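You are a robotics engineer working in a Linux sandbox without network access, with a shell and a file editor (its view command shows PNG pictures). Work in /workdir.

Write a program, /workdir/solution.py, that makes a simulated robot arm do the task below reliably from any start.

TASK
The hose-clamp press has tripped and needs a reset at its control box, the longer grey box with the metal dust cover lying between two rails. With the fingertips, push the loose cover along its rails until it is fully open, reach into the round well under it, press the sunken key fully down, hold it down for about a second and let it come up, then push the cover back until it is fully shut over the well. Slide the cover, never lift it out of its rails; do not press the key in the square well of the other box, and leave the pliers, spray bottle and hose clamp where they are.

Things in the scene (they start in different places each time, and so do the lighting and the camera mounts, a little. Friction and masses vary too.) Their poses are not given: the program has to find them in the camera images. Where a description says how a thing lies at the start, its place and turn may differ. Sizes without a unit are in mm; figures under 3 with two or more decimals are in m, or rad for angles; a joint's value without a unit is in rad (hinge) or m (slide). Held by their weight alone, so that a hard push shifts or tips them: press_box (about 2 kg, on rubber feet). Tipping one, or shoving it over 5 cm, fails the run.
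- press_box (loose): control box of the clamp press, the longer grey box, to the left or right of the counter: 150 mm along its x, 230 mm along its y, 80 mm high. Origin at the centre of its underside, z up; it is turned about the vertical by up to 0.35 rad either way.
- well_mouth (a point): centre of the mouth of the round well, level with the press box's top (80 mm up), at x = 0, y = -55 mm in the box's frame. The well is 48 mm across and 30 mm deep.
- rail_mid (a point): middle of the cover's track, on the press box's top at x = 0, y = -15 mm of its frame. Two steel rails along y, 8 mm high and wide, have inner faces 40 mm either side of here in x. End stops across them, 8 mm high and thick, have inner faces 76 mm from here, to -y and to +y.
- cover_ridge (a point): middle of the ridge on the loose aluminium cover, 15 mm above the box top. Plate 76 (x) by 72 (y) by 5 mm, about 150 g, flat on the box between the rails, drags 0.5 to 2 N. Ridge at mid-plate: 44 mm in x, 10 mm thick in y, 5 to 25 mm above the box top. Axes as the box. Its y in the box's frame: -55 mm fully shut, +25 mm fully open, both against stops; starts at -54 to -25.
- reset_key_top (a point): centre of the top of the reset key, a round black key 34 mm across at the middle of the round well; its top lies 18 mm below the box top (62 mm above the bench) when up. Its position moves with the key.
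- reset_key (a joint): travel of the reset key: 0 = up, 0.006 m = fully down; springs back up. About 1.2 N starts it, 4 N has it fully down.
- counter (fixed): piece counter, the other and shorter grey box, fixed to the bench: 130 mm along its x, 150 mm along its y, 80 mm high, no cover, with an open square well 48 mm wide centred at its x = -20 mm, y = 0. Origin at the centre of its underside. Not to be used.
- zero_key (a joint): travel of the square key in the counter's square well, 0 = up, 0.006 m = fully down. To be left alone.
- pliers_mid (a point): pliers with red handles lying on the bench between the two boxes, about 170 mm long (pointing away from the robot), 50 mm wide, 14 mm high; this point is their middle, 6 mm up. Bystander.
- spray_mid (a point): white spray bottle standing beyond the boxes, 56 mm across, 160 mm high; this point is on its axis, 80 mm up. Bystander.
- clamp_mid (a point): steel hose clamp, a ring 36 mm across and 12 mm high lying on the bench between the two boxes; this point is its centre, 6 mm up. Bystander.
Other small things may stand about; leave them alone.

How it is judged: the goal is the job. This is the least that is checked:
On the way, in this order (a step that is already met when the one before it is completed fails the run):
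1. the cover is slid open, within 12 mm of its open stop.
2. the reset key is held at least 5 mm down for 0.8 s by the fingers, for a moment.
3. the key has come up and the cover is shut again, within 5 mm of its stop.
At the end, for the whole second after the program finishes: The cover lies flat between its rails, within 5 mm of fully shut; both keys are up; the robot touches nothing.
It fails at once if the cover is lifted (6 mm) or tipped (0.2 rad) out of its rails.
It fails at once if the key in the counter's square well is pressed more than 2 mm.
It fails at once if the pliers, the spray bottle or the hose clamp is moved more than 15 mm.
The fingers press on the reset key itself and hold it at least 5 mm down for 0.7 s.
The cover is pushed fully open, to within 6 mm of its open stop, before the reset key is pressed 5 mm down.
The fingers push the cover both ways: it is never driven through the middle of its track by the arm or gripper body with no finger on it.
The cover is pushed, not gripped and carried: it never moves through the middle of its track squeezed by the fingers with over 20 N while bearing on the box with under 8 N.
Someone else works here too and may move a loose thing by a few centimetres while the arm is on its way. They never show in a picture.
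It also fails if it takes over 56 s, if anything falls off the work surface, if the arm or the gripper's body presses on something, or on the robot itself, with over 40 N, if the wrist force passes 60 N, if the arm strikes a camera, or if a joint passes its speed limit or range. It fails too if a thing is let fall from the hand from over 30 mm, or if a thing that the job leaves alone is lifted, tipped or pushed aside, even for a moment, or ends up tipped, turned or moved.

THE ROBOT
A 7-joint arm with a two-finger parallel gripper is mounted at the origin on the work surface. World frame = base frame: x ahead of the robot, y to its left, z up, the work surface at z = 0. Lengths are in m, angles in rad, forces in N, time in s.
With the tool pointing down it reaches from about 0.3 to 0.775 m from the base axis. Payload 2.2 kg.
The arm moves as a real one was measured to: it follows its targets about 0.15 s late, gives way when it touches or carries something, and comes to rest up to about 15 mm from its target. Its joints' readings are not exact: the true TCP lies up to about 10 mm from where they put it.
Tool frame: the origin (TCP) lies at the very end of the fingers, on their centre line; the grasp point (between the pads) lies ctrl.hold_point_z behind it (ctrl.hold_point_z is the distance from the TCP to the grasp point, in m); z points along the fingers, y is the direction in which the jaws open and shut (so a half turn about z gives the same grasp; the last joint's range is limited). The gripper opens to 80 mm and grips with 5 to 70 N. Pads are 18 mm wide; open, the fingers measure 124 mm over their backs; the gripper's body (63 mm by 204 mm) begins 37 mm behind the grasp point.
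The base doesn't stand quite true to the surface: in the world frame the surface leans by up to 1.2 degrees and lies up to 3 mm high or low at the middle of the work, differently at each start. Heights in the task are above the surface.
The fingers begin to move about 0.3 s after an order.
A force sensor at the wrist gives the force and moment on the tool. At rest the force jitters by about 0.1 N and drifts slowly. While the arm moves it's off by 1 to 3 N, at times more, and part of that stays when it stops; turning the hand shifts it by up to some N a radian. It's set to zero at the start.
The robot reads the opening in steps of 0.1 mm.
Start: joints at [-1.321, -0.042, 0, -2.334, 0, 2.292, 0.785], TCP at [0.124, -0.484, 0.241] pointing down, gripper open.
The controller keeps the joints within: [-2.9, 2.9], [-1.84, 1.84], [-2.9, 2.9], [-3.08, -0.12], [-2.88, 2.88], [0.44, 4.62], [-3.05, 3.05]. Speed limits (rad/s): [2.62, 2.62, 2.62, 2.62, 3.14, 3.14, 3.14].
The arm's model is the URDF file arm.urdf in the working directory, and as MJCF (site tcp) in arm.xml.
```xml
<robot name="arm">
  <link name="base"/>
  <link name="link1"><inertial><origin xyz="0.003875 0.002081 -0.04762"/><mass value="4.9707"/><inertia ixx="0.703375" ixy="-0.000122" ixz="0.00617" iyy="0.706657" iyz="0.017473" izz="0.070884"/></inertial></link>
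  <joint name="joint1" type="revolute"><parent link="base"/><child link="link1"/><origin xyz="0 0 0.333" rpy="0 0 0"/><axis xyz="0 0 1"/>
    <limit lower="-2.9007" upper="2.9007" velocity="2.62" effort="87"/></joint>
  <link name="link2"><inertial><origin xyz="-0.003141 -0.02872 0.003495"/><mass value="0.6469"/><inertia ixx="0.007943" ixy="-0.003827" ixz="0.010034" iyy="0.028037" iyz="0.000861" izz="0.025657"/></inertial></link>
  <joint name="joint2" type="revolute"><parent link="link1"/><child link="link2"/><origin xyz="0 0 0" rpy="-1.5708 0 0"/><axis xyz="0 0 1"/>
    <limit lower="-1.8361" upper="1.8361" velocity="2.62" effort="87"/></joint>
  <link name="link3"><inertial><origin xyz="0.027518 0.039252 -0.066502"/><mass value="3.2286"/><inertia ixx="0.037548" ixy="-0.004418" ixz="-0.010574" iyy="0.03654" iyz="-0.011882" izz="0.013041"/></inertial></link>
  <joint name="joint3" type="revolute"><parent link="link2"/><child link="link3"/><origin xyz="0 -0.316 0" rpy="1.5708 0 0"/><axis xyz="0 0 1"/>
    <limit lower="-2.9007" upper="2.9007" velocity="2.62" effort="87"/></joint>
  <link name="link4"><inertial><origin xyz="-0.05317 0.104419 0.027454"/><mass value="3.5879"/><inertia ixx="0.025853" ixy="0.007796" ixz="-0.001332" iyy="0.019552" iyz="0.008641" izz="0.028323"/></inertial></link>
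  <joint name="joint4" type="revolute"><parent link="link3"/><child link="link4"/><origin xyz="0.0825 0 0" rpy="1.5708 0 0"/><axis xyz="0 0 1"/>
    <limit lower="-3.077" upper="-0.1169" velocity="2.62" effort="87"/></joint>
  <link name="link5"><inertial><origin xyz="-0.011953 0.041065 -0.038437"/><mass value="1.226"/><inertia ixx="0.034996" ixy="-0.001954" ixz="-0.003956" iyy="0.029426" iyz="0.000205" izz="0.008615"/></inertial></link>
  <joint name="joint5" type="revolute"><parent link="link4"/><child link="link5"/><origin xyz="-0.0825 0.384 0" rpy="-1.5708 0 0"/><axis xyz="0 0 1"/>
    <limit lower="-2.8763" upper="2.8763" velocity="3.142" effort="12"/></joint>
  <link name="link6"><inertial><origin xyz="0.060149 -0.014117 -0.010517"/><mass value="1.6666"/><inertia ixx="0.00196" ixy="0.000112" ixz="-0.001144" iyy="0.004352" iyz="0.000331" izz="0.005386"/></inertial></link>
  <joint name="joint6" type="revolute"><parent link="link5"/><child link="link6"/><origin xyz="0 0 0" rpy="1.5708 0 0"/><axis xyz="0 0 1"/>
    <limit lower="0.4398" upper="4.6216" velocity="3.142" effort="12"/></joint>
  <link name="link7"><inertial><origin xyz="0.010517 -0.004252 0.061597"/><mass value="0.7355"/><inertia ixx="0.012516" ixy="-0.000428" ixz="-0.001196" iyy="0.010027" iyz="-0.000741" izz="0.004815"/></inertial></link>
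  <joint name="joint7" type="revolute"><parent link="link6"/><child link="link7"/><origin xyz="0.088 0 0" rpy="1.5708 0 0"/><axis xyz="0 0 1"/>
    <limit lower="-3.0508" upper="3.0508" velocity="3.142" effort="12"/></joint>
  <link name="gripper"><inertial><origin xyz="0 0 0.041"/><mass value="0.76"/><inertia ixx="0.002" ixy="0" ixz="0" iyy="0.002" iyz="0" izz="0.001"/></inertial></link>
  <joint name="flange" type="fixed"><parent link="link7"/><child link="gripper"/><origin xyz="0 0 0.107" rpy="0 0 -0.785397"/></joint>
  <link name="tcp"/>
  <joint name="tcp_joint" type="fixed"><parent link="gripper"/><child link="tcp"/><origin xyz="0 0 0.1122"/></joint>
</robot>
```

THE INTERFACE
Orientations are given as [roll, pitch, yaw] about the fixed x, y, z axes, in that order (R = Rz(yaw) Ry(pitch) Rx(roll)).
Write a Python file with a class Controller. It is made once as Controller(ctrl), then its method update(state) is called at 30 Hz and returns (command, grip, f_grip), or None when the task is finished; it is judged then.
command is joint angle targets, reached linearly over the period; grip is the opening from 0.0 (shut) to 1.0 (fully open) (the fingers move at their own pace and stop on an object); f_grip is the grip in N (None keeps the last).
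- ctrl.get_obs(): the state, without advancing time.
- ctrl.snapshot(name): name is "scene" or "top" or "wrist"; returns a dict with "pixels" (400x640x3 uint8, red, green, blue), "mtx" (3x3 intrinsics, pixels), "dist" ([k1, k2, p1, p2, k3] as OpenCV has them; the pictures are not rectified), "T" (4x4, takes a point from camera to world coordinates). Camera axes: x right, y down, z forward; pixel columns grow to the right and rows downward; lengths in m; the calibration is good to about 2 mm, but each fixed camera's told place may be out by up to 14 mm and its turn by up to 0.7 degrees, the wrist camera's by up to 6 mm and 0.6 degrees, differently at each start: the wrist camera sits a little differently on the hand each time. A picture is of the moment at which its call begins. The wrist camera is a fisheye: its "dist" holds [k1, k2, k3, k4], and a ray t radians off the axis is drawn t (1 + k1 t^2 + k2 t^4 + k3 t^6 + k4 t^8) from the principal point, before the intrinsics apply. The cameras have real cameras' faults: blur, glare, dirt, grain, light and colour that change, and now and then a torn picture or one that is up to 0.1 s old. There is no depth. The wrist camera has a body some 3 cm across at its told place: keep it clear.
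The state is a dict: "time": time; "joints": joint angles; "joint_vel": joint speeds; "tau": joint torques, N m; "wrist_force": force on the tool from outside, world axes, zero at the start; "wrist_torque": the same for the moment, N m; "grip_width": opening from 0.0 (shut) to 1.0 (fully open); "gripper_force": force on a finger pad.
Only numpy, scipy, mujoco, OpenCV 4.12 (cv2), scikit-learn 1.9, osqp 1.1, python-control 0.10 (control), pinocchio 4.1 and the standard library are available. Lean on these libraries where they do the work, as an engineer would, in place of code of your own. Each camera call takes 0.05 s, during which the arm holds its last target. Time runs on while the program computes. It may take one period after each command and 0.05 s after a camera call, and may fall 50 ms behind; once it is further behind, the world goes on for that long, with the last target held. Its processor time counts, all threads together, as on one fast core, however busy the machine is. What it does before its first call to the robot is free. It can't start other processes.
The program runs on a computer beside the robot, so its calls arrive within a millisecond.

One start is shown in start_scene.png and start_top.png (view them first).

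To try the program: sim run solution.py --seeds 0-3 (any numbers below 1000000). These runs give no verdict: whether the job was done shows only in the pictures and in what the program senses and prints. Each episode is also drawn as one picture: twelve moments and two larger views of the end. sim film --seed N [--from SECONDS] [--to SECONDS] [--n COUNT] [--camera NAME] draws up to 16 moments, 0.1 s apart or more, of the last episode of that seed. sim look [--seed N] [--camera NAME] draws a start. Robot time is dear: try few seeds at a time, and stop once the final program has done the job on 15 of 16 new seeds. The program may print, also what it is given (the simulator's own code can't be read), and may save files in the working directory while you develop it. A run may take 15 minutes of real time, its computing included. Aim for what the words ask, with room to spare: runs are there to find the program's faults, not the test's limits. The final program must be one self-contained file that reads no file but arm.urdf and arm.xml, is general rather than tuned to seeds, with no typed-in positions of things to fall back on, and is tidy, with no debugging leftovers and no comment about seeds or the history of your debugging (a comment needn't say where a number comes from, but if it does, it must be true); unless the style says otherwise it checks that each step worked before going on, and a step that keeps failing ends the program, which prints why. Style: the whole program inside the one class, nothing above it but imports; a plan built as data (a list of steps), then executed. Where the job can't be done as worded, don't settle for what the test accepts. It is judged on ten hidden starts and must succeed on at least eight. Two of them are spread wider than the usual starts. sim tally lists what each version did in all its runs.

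View /workdir/start_scene.png

View /workdir/start_top.png

```bash
cd /workdir; ls -la; cat arm.xml; sim --help; nproc
```

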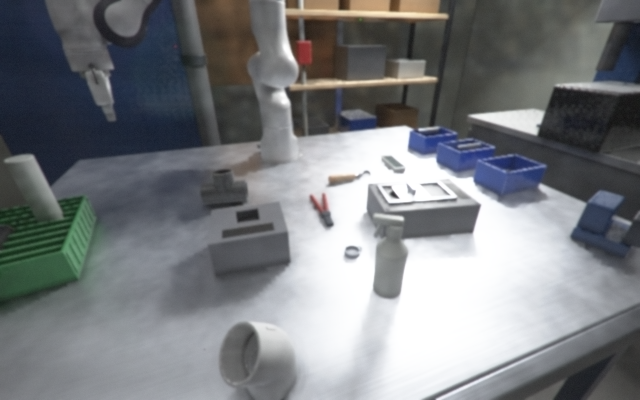

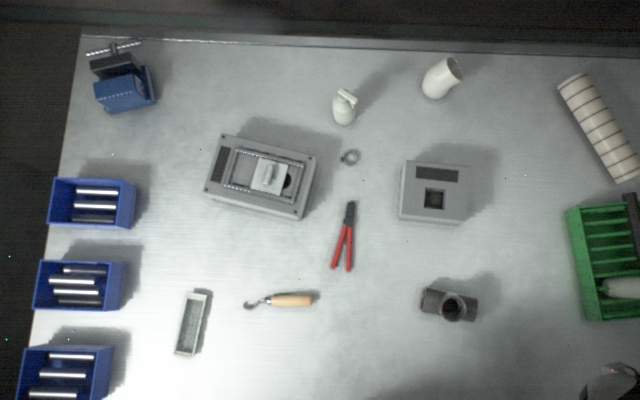

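```text
total 620
drwxr-xr-x  3 agent agent   4096 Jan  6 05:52 .
drwxr-xr-x 23 root  root    4096 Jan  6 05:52 ..
-rw-r--r--  1 agent agent   3568 Jan  1  1970 arm.urdf
-rw-r--r--  1 agent agent   2541 Jan  1  1970 arm.xml
drwxr-xr-x  2 agent agent   4096 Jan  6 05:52 pics
-rw-r--r--  1 agent agent 286309 Jan  1  1970 start_scene.png
-rw-r--r--  1 agent agent 326434 Jan  1  1970 start_top.png
<mujoco model="arm">
  <compiler angle="radian" eulerseq="XYZ"/>
  <worldbody>
    <body name="link1" pos="0 0 0.333" euler="0 0 0">
      <joint name="joint1" axis="0 0 1" range="-2.9007 2.9007" armature="0.135"/>
      <inertial pos="0.003875 0.002081 -0.04762" mass="4.9707" fullinertia="0.703375 0.706657 0.070884 -0.000122 0.00617 0.017473"/>
      <body name="link2" pos="0 0 0" euler="-1.5708 0 0">
        <joint name="joint2" axis="0 0 1" range="-1.8361 1.8361" armature="0.271"/>
        <inertial pos="-0.003141 -0.02872 0.003495" mass="0.6469" fullinertia="0.007943 0.028037 0.025657 -0.003827 0.010034 0.000861"/>
        <body name="link3" pos="0 -0.316 0" euler="1.5708 0 0">
          <joint name="joint3" axis="0 0 1" range="-2.9007 2.9007" armature="0.0984"/>
          <inertial pos="0.027518 0.039252 -0.066502" mass="3.2286" fullinertia="0.037548 0.03654 0.013041 -0.004418 -0.010574 -0.011882"/>
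          <body name="link4" pos="0.0825 0 0" euler="1.5708 0 0">
            <joint name="joint4" axis="0 0 1" range="-3.077 -0.1169" armature="0.0771"/>
            <inertial pos="-0.05317 0.104419 0.027454" mass="3.5879" fullinertia="0.025853 0.019552 0.028323 0.007796 -0.001332 0.008641"/>
            <body name="link5" pos="-0.0825 0.384 0" euler="-1.5708 0 0">
              <joint name="joint5" axis="0 0 1" range="-2.8763 2.8763" armature="0.0378"/>
              <inertial pos="-0.011953 0.041065 -0.038437" mass="1.226" fullinertia="0.034996 0.029426 0.008615 -0.001954 -0.003956 0.000205"/>
              <body name="link6" pos="0 0 0" euler="1.5708 0 0">
                <joint name="joint6" axis="0 0 1" range="0.4398 4.6216" armature="0.0402"/>
                <inertial pos="0.060149 -0.014117 -0.010517" mass="1.6666" fullinertia="0.00196 0.004352 0.005386 0.000112 -0.001144 0.000331"/>
                <body name="link7" pos="0.088 0 0" euler="1.5708 0 0">
                  <joint name="joint7" axis="0 0 1" range="-3.0508 3.0508" armature="0.0228"/>
                  <inertial pos="0.010517 -0.004252 0.061597" mass="0.7355" fullinertia="0.012516 0.010027 0.004815 -0.000428 -0.001196 -0.000741"/>
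                  <body name="gripper" pos="0 0 0.107" euler="0 0 -0.785397">
                    <inertial pos="0 0 0.041" mass="0.76" diaginertia="0.002 0.002 0.001"/>
                    <site name="tcp" pos="0 0 0.1122"/>
                  </body>
                </body>
              </body>
            </body>
          </body>
        </body>
      </body>
    </body>
  </worldbody>
</mujoco>usage: sim [-h] {run,look,film,tally} ...

positional arguments:
  {run,look,film,tally}

options:
  -h, --help            show this help message and exit
4
```

```bash
cd /workdir; for c in run look film tally; do sim $c --help; done; ls pics; sim look --seed 1 --camera top; sim look --seed 1 --camera wrist; python -c "import cv2,sys;print(sys.version)"
```

```text
usage: sim run [-h] [--seeds SEEDS] [--film] program

positional arguments:
  program

options:
  -h, --help     show this help message and exit
  --seeds SEEDS
  --film
usage: sim look [-h] [--seed SEED] [--camera CAMERA]

options:
  -h, --help       show this help message and exit
  --seed SEED
  --camera CAMERA
usage: sim film [-h] [--seed SEED] [--from START] [--to STOP] [--n N]
                [--camera CAMERA]

options:
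  -h, --help       show this help message and exit
  --seed SEED
  --from START
  --to STOP
  --n N
  --camera CAMERA
usage: sim tally [-h] [program]

positional arguments:
  program

options:
  -h, --help  show this help message and exit
picture: /workdir/pics/look_1.png
picture: /workdir/pics/look_2.png
3.13.15 (main, Aug  5 2026, 12:25:43) [GCC 15.3.0]
```

View /workdir/pics/look_1.png

View /workdir/pics/look_2.png

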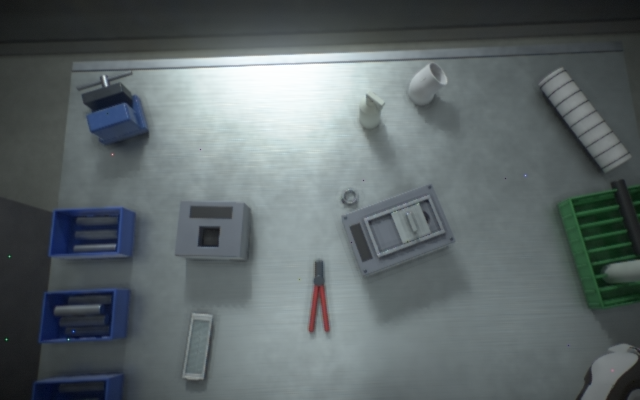

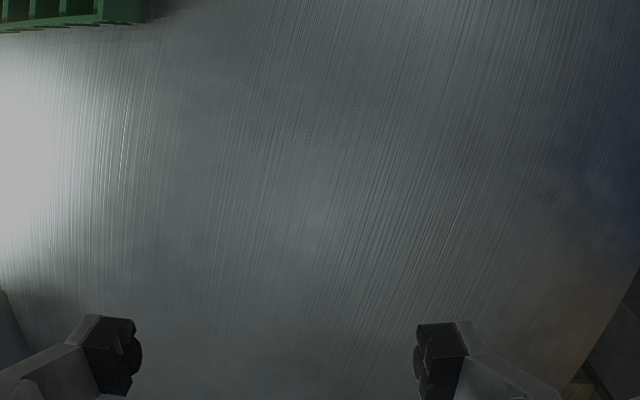

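```bash
cd /workdir; mkdir -p dev data; cat > dev/probe0.py <<'E'
import numpy as np, pickle, time
class Controller:
    def __init__(s, ctrl):
        s.c=ctrl
        print([a for a in dir(ctrl) if not a.startswith('_')], ctrl.hold_point_z)
        print(ctrl.get_obs())
        d={}
        np.set_printoptions(precision=4,suppress=True)
        for n in ('top','scene','wrist'):
            d[n]=ctrl.snapshot(n); print(n,d[n]['mtx'],d[n]['dist'],d[n]['T'],sep='\n')
        d['obs']=ctrl.get_obs()
        pickle.dump(d,open('/workdir/data/p0_%d.pkl'%time.time_ns(),'wb'))
    def update(s,st): return None
E
sim run dev/probe0.py --seeds 0-1; ls data pics
```

```text
seed 0: ran (1.45 s)
  peaks (forces smoothed over 0.04 s; joint_speed as a share of its limit): {'wrist_N': 0.07, 'joint_speed': 0.0}
  printed:
    ['IKError', 'get_obs', 'hold_point_z', 'snapshot'] 0.0088
    {'time': 0.0, 'joints': array([-1.32110545e+00, -3.93867116e-02,  1.10504845e-04, -2.33414955e+00,
           -9.56057746e-07,  2.29251872e+00,  7.85410314e-01]), 'joint_vel': array([-0.00168032, -0.00047438, -0.00127994,  0.0010058 ,  0.00095221,
            0.00257555,  0.000238  ]), 'tau': array([-1.25867713e-01, -2.70930039e+01, -8.71760538e-02,  2.11690468e+01,
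            4.65961615e-01,  2.39038324e+00, -7.19318021e-03]), 'wrist_force': array([0., 0., 0.]), 'wrist_torque': array([-0.00262878, -0.0017004 , -0.00395411]), 'gripper_force': 0.0, 'grip_width': 0.9995652173913044}
    top
    [[489.2   0.  350.7]
     [  0.  489.2 183.2]
     [  0.    0.    1. ]]
    [0.0271 0.     0.     0.     0.    ]
    [[-0.0295 -0.9736  0.2265  0.3316]
     [-0.9995  0.0319  0.0069 -0.0102]
     [-0.014  -0.2261 -0.974   1.2012]
     [ 0.      0.      0.      1.    ]]
    scene
    [[290.2444   0.     327.5444]
     [  0.     290.2444 199.1   ]
     [  0.       0.       1.    ]]
    [0. 0. 0. 0. 0.]
    [[ 0.3941  0.4623 -0.7943  1.1057]
     [ 0.9189 -0.1816  0.3502 -0.2239]
     [ 0.0177 -0.8679 -0.4964  0.4192]
     [ 0.      0.      0.      1.    ]]
    wrist
    [[419.3   0.  319.5]
     [  0.  419.  199.5]
     [  0.    0.    1. ]]
    [-0.012  0.     0.     0.   ]
    [[-0.969  -0.2321 -0.0846  0.1318]
     [-0.247   0.9111  0.3298 -0.5573]
     [ 0.0006  0.3405 -0.9402  0.3321]
     [ 0.      0.      0.      1.    ]]
seed 1: ran (1.45 s)
  peaks (forces smoothed over 0.04 s; joint_speed as a share of its limit): {'wrist_N': 0.08, 'joint_speed': 0.0}
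  printed:
    ['IKError', 'get_obs', 'hold_point_z', 'snapshot'] 0.0088
    {'time': 0.0, 'joints': array([-1.32110116e+00, -3.93879746e-02,  9.51982290e-05, -2.33415748e+00,
            3.79499188e-07,  2.29253622e+00,  7.85397232e-01]), 'joint_vel': array([-0.00137325, -0.00085149,  0.00138907,  0.00040462,  0.00061859,
            0.00164223,  0.00061695]), 'tau': array([ 3.99720624e-01, -2.72024266e+01,  4.70404007e-01,  2.11562060e+01,
            5.10717490e-01,  2.39892308e+00, -8.28910299e-03]), 'wrist_force': array([0., 0., 0.]), 'wrist_torque': array([ 0.00390195, -0.00892749,  0.00264129]), 'gripper_force': 0.0, 'grip_width': 0.9995652173913044}
    top
    [[489.2   0.  350.7]
     [  0.  489.2 183.2]
     [  0.    0.    1. ]]
    [0.0271 0.     0.     0.     0.    ]
    [[-0.0381 -0.975   0.2188  0.3239]
     [-0.9992  0.0402  0.0048  0.0181]
     [-0.0134 -0.2185 -0.9758  1.2176]
     [ 0.      0.      0.      1.    ]]
    scene
    [[290.2444   0.     327.5444]
     [  0.     290.2444 199.1   ]
     [  0.       0.       1.    ]]
    [0. 0. 0. 0. 0.]
    [[ 0.4303  0.4023 -0.808   1.1179]
     [ 0.9027 -0.1879  0.3872 -0.2379]
     [ 0.004  -0.896  -0.444   0.3646]
     [ 0.      0.      0.      1.    ]]
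    wrist
    [[419.3   0.  319.5]
     [  0.  419.  199.5]
     [  0.    0.    1. ]]
    [-0.012  0.     0.     0.   ]
    [[-0.969  -0.2321 -0.0846  0.1318]
     [-0.247   0.9112  0.3298 -0.5573]
     [ 0.0006  0.3405 -0.9402  0.3321]
     [ 0.      0.      0.      1.    ]]
2 run
data:
p0_1799214781367812371.pkl
p0_1799214782288491174.pkl

pics:
look_1.png
look_2.png
```

```bash
cd /workdir; cat > dev/v0.py <<'E'
import pickle,glob,cv2,numpy as np
out=[]
for f,c in zip(sorted(glob.glob('data/p0*')),[(260,178),(398,230)]):
    d=pickle.load(open(f,'rb'));im=d['top']['pixels']
    out.append(cv2.resize(im[c[1]-60:c[1]+60,c[0]-70:c[0]+70,::-1],None,fx=5,fy=5,interpolation=cv2.INTER_CUBIC))
    s=d['top'];T=s['T'];r=T[:3,:3]@np.linalg.inv(s['mtx'])@[c[0],c[1],1];print(T[:3,3]+r*(0.08-T[2,3])/r[2])
cv2.imwrite('pics/a.png',np.hstack(out))
E
python dev/v0.py; for s in 2 3 4 5 6 7 8 9 10; do sim look --seed $s --camera top; done; python -c "
import cv2,numpy as np
I=[cv2.imread('pics/look_%d.png'%i) for i in range(3,12)]
cv2.imwrite('pics/b.png',np.vstack([np.hstack(I[i:i+3]) for i in (0,3,6)]))"
```

View /workdir/pics/a.png

View /workdir/pics/b.png

```text
[0.6007424  0.24022733 0.08      ]
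[ 0.47833564 -0.1076858   0.08      ]
picture: /workdir/pics/look_3.png
picture: /workdir/pics/look_4.png
picture: /workdir/pics/look_5.png
picture: /workdir/pics/look_6.png
picture: /workdir/pics/look_7.png
picture: /workdir/pics/look_8.png
picture: /workdir/pics/look_9.png
picture: /workdir/pics/look_10.png
picture: /workdir/pics/look_11.png
```

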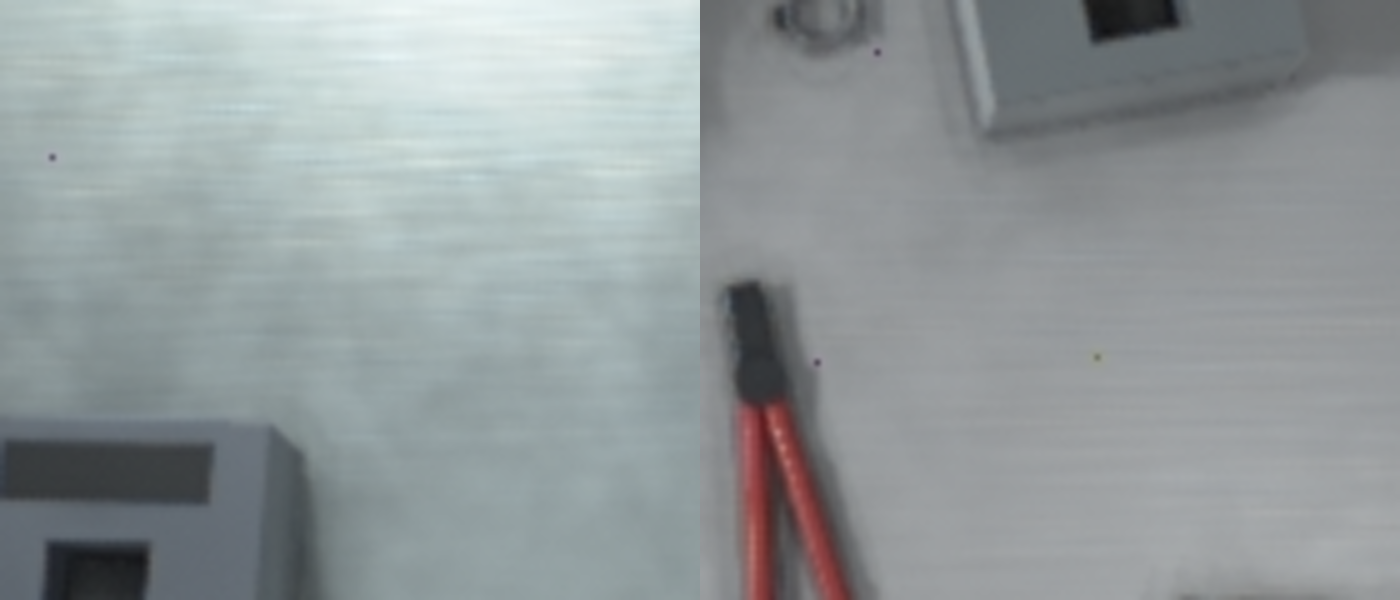

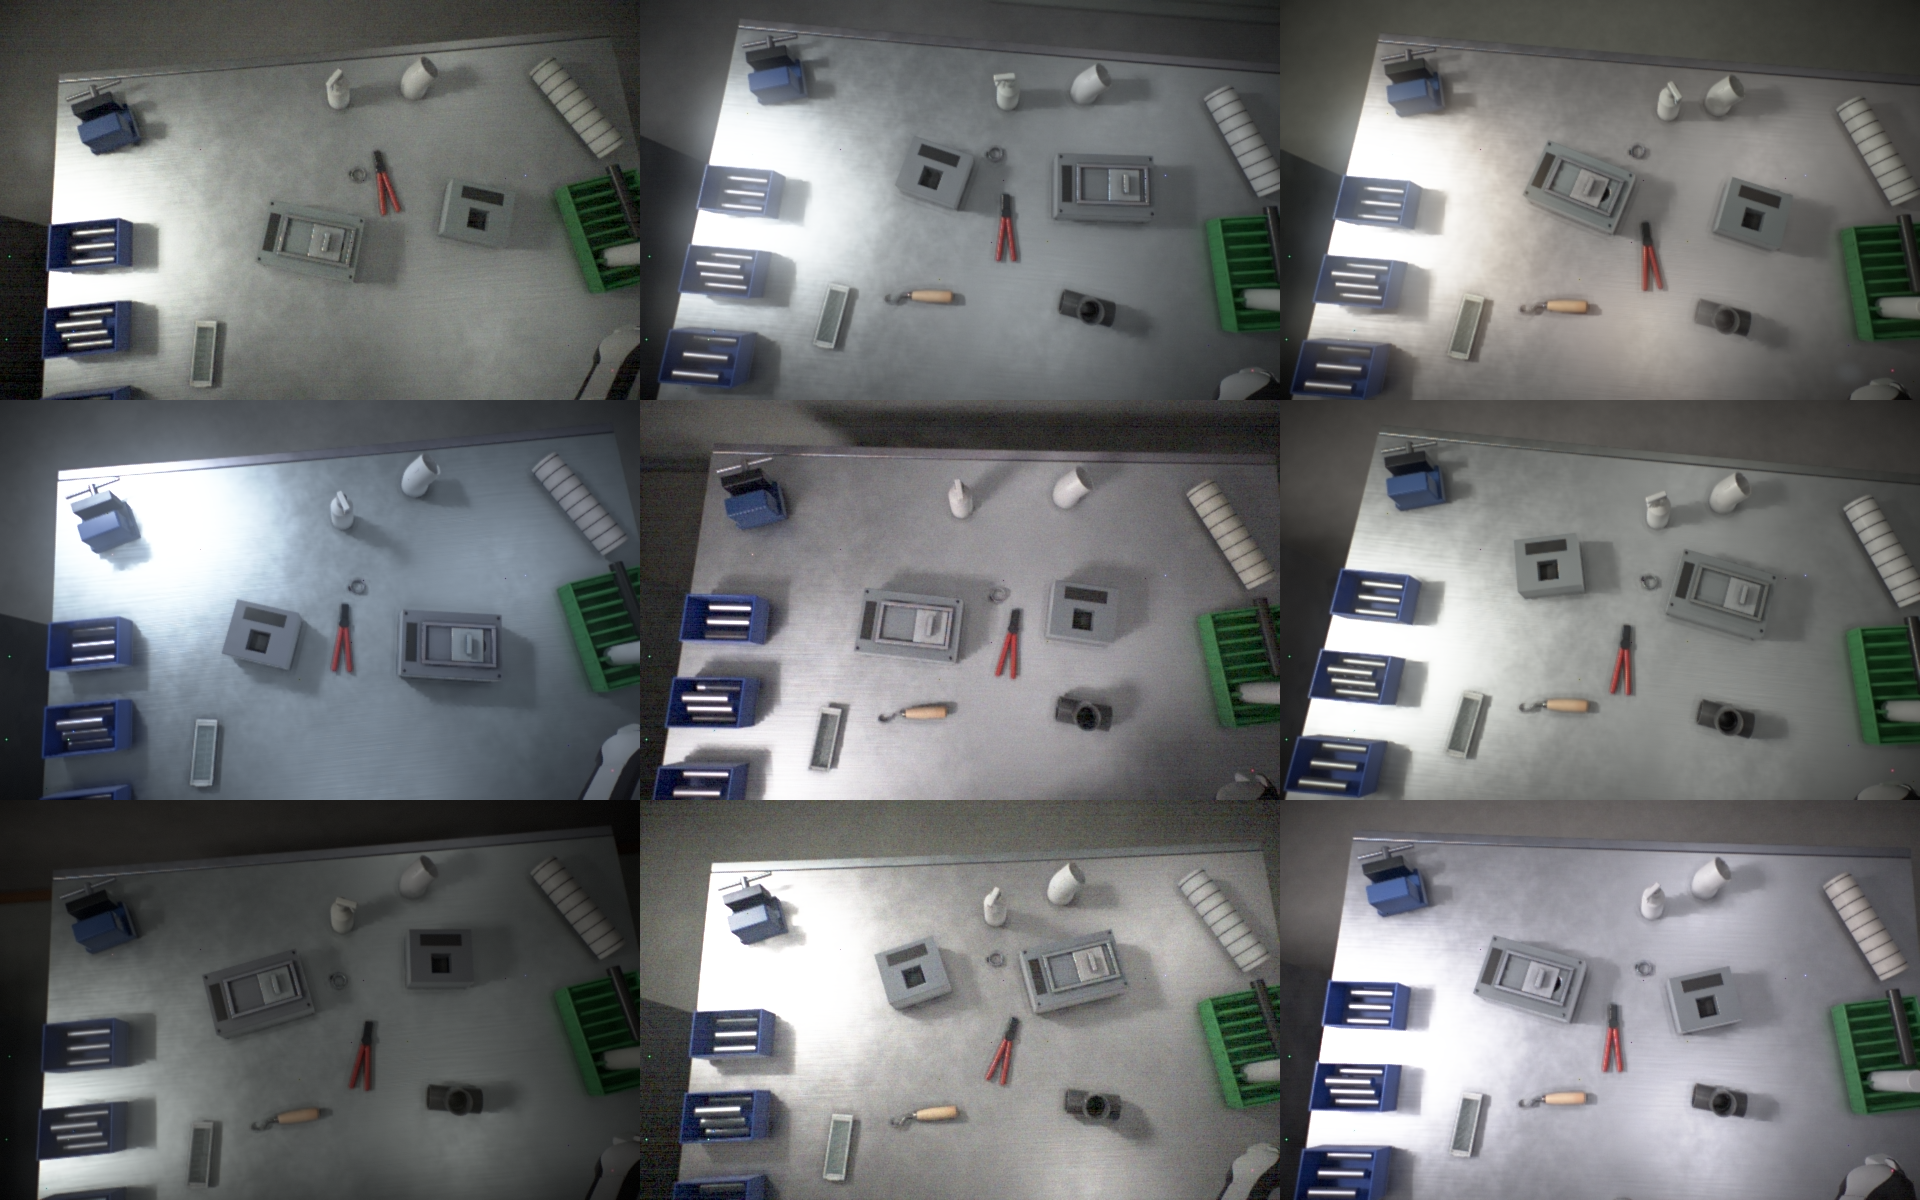

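```bash
cd /workdir; cat > dev/v0.py <<'E'
import pickle,glob,cv2,numpy as np
out=[]
for f in sorted(glob.glob('data/p0*')):
    s=pickle.load(open(f,'rb'))['top'];print(s['T'][:3,3])
    X,Y=np.meshgrid(0.8-np.arange(600)*.001,0.45-np.arange(900)*.001,indexing='ij')
    P=np.stack([X,Y,X*0+.08],-1).reshape(-1,3);Ti=np.linalg.inv(s['T'])
    uv=cv2.projectPoints(P@Ti[:3,:3].T+Ti[:3,3],np.zeros(3),np.zeros(3),s['mtx'],s['dist'])[0].reshape(600,900,2).astype('f4')
    out.append(cv2.remap(s['pixels'][...,::-1],uv,None,cv2.INTER_CUBIC))
cv2.imwrite('pics/a.png',np.hstack(out))
E
python dev/v0.py
```

View /workdir/pics/a.png

```text
[0.32393013 0.01807515 1.21759821]
[ 0.33161014 -0.01022188  1.20122484]
```

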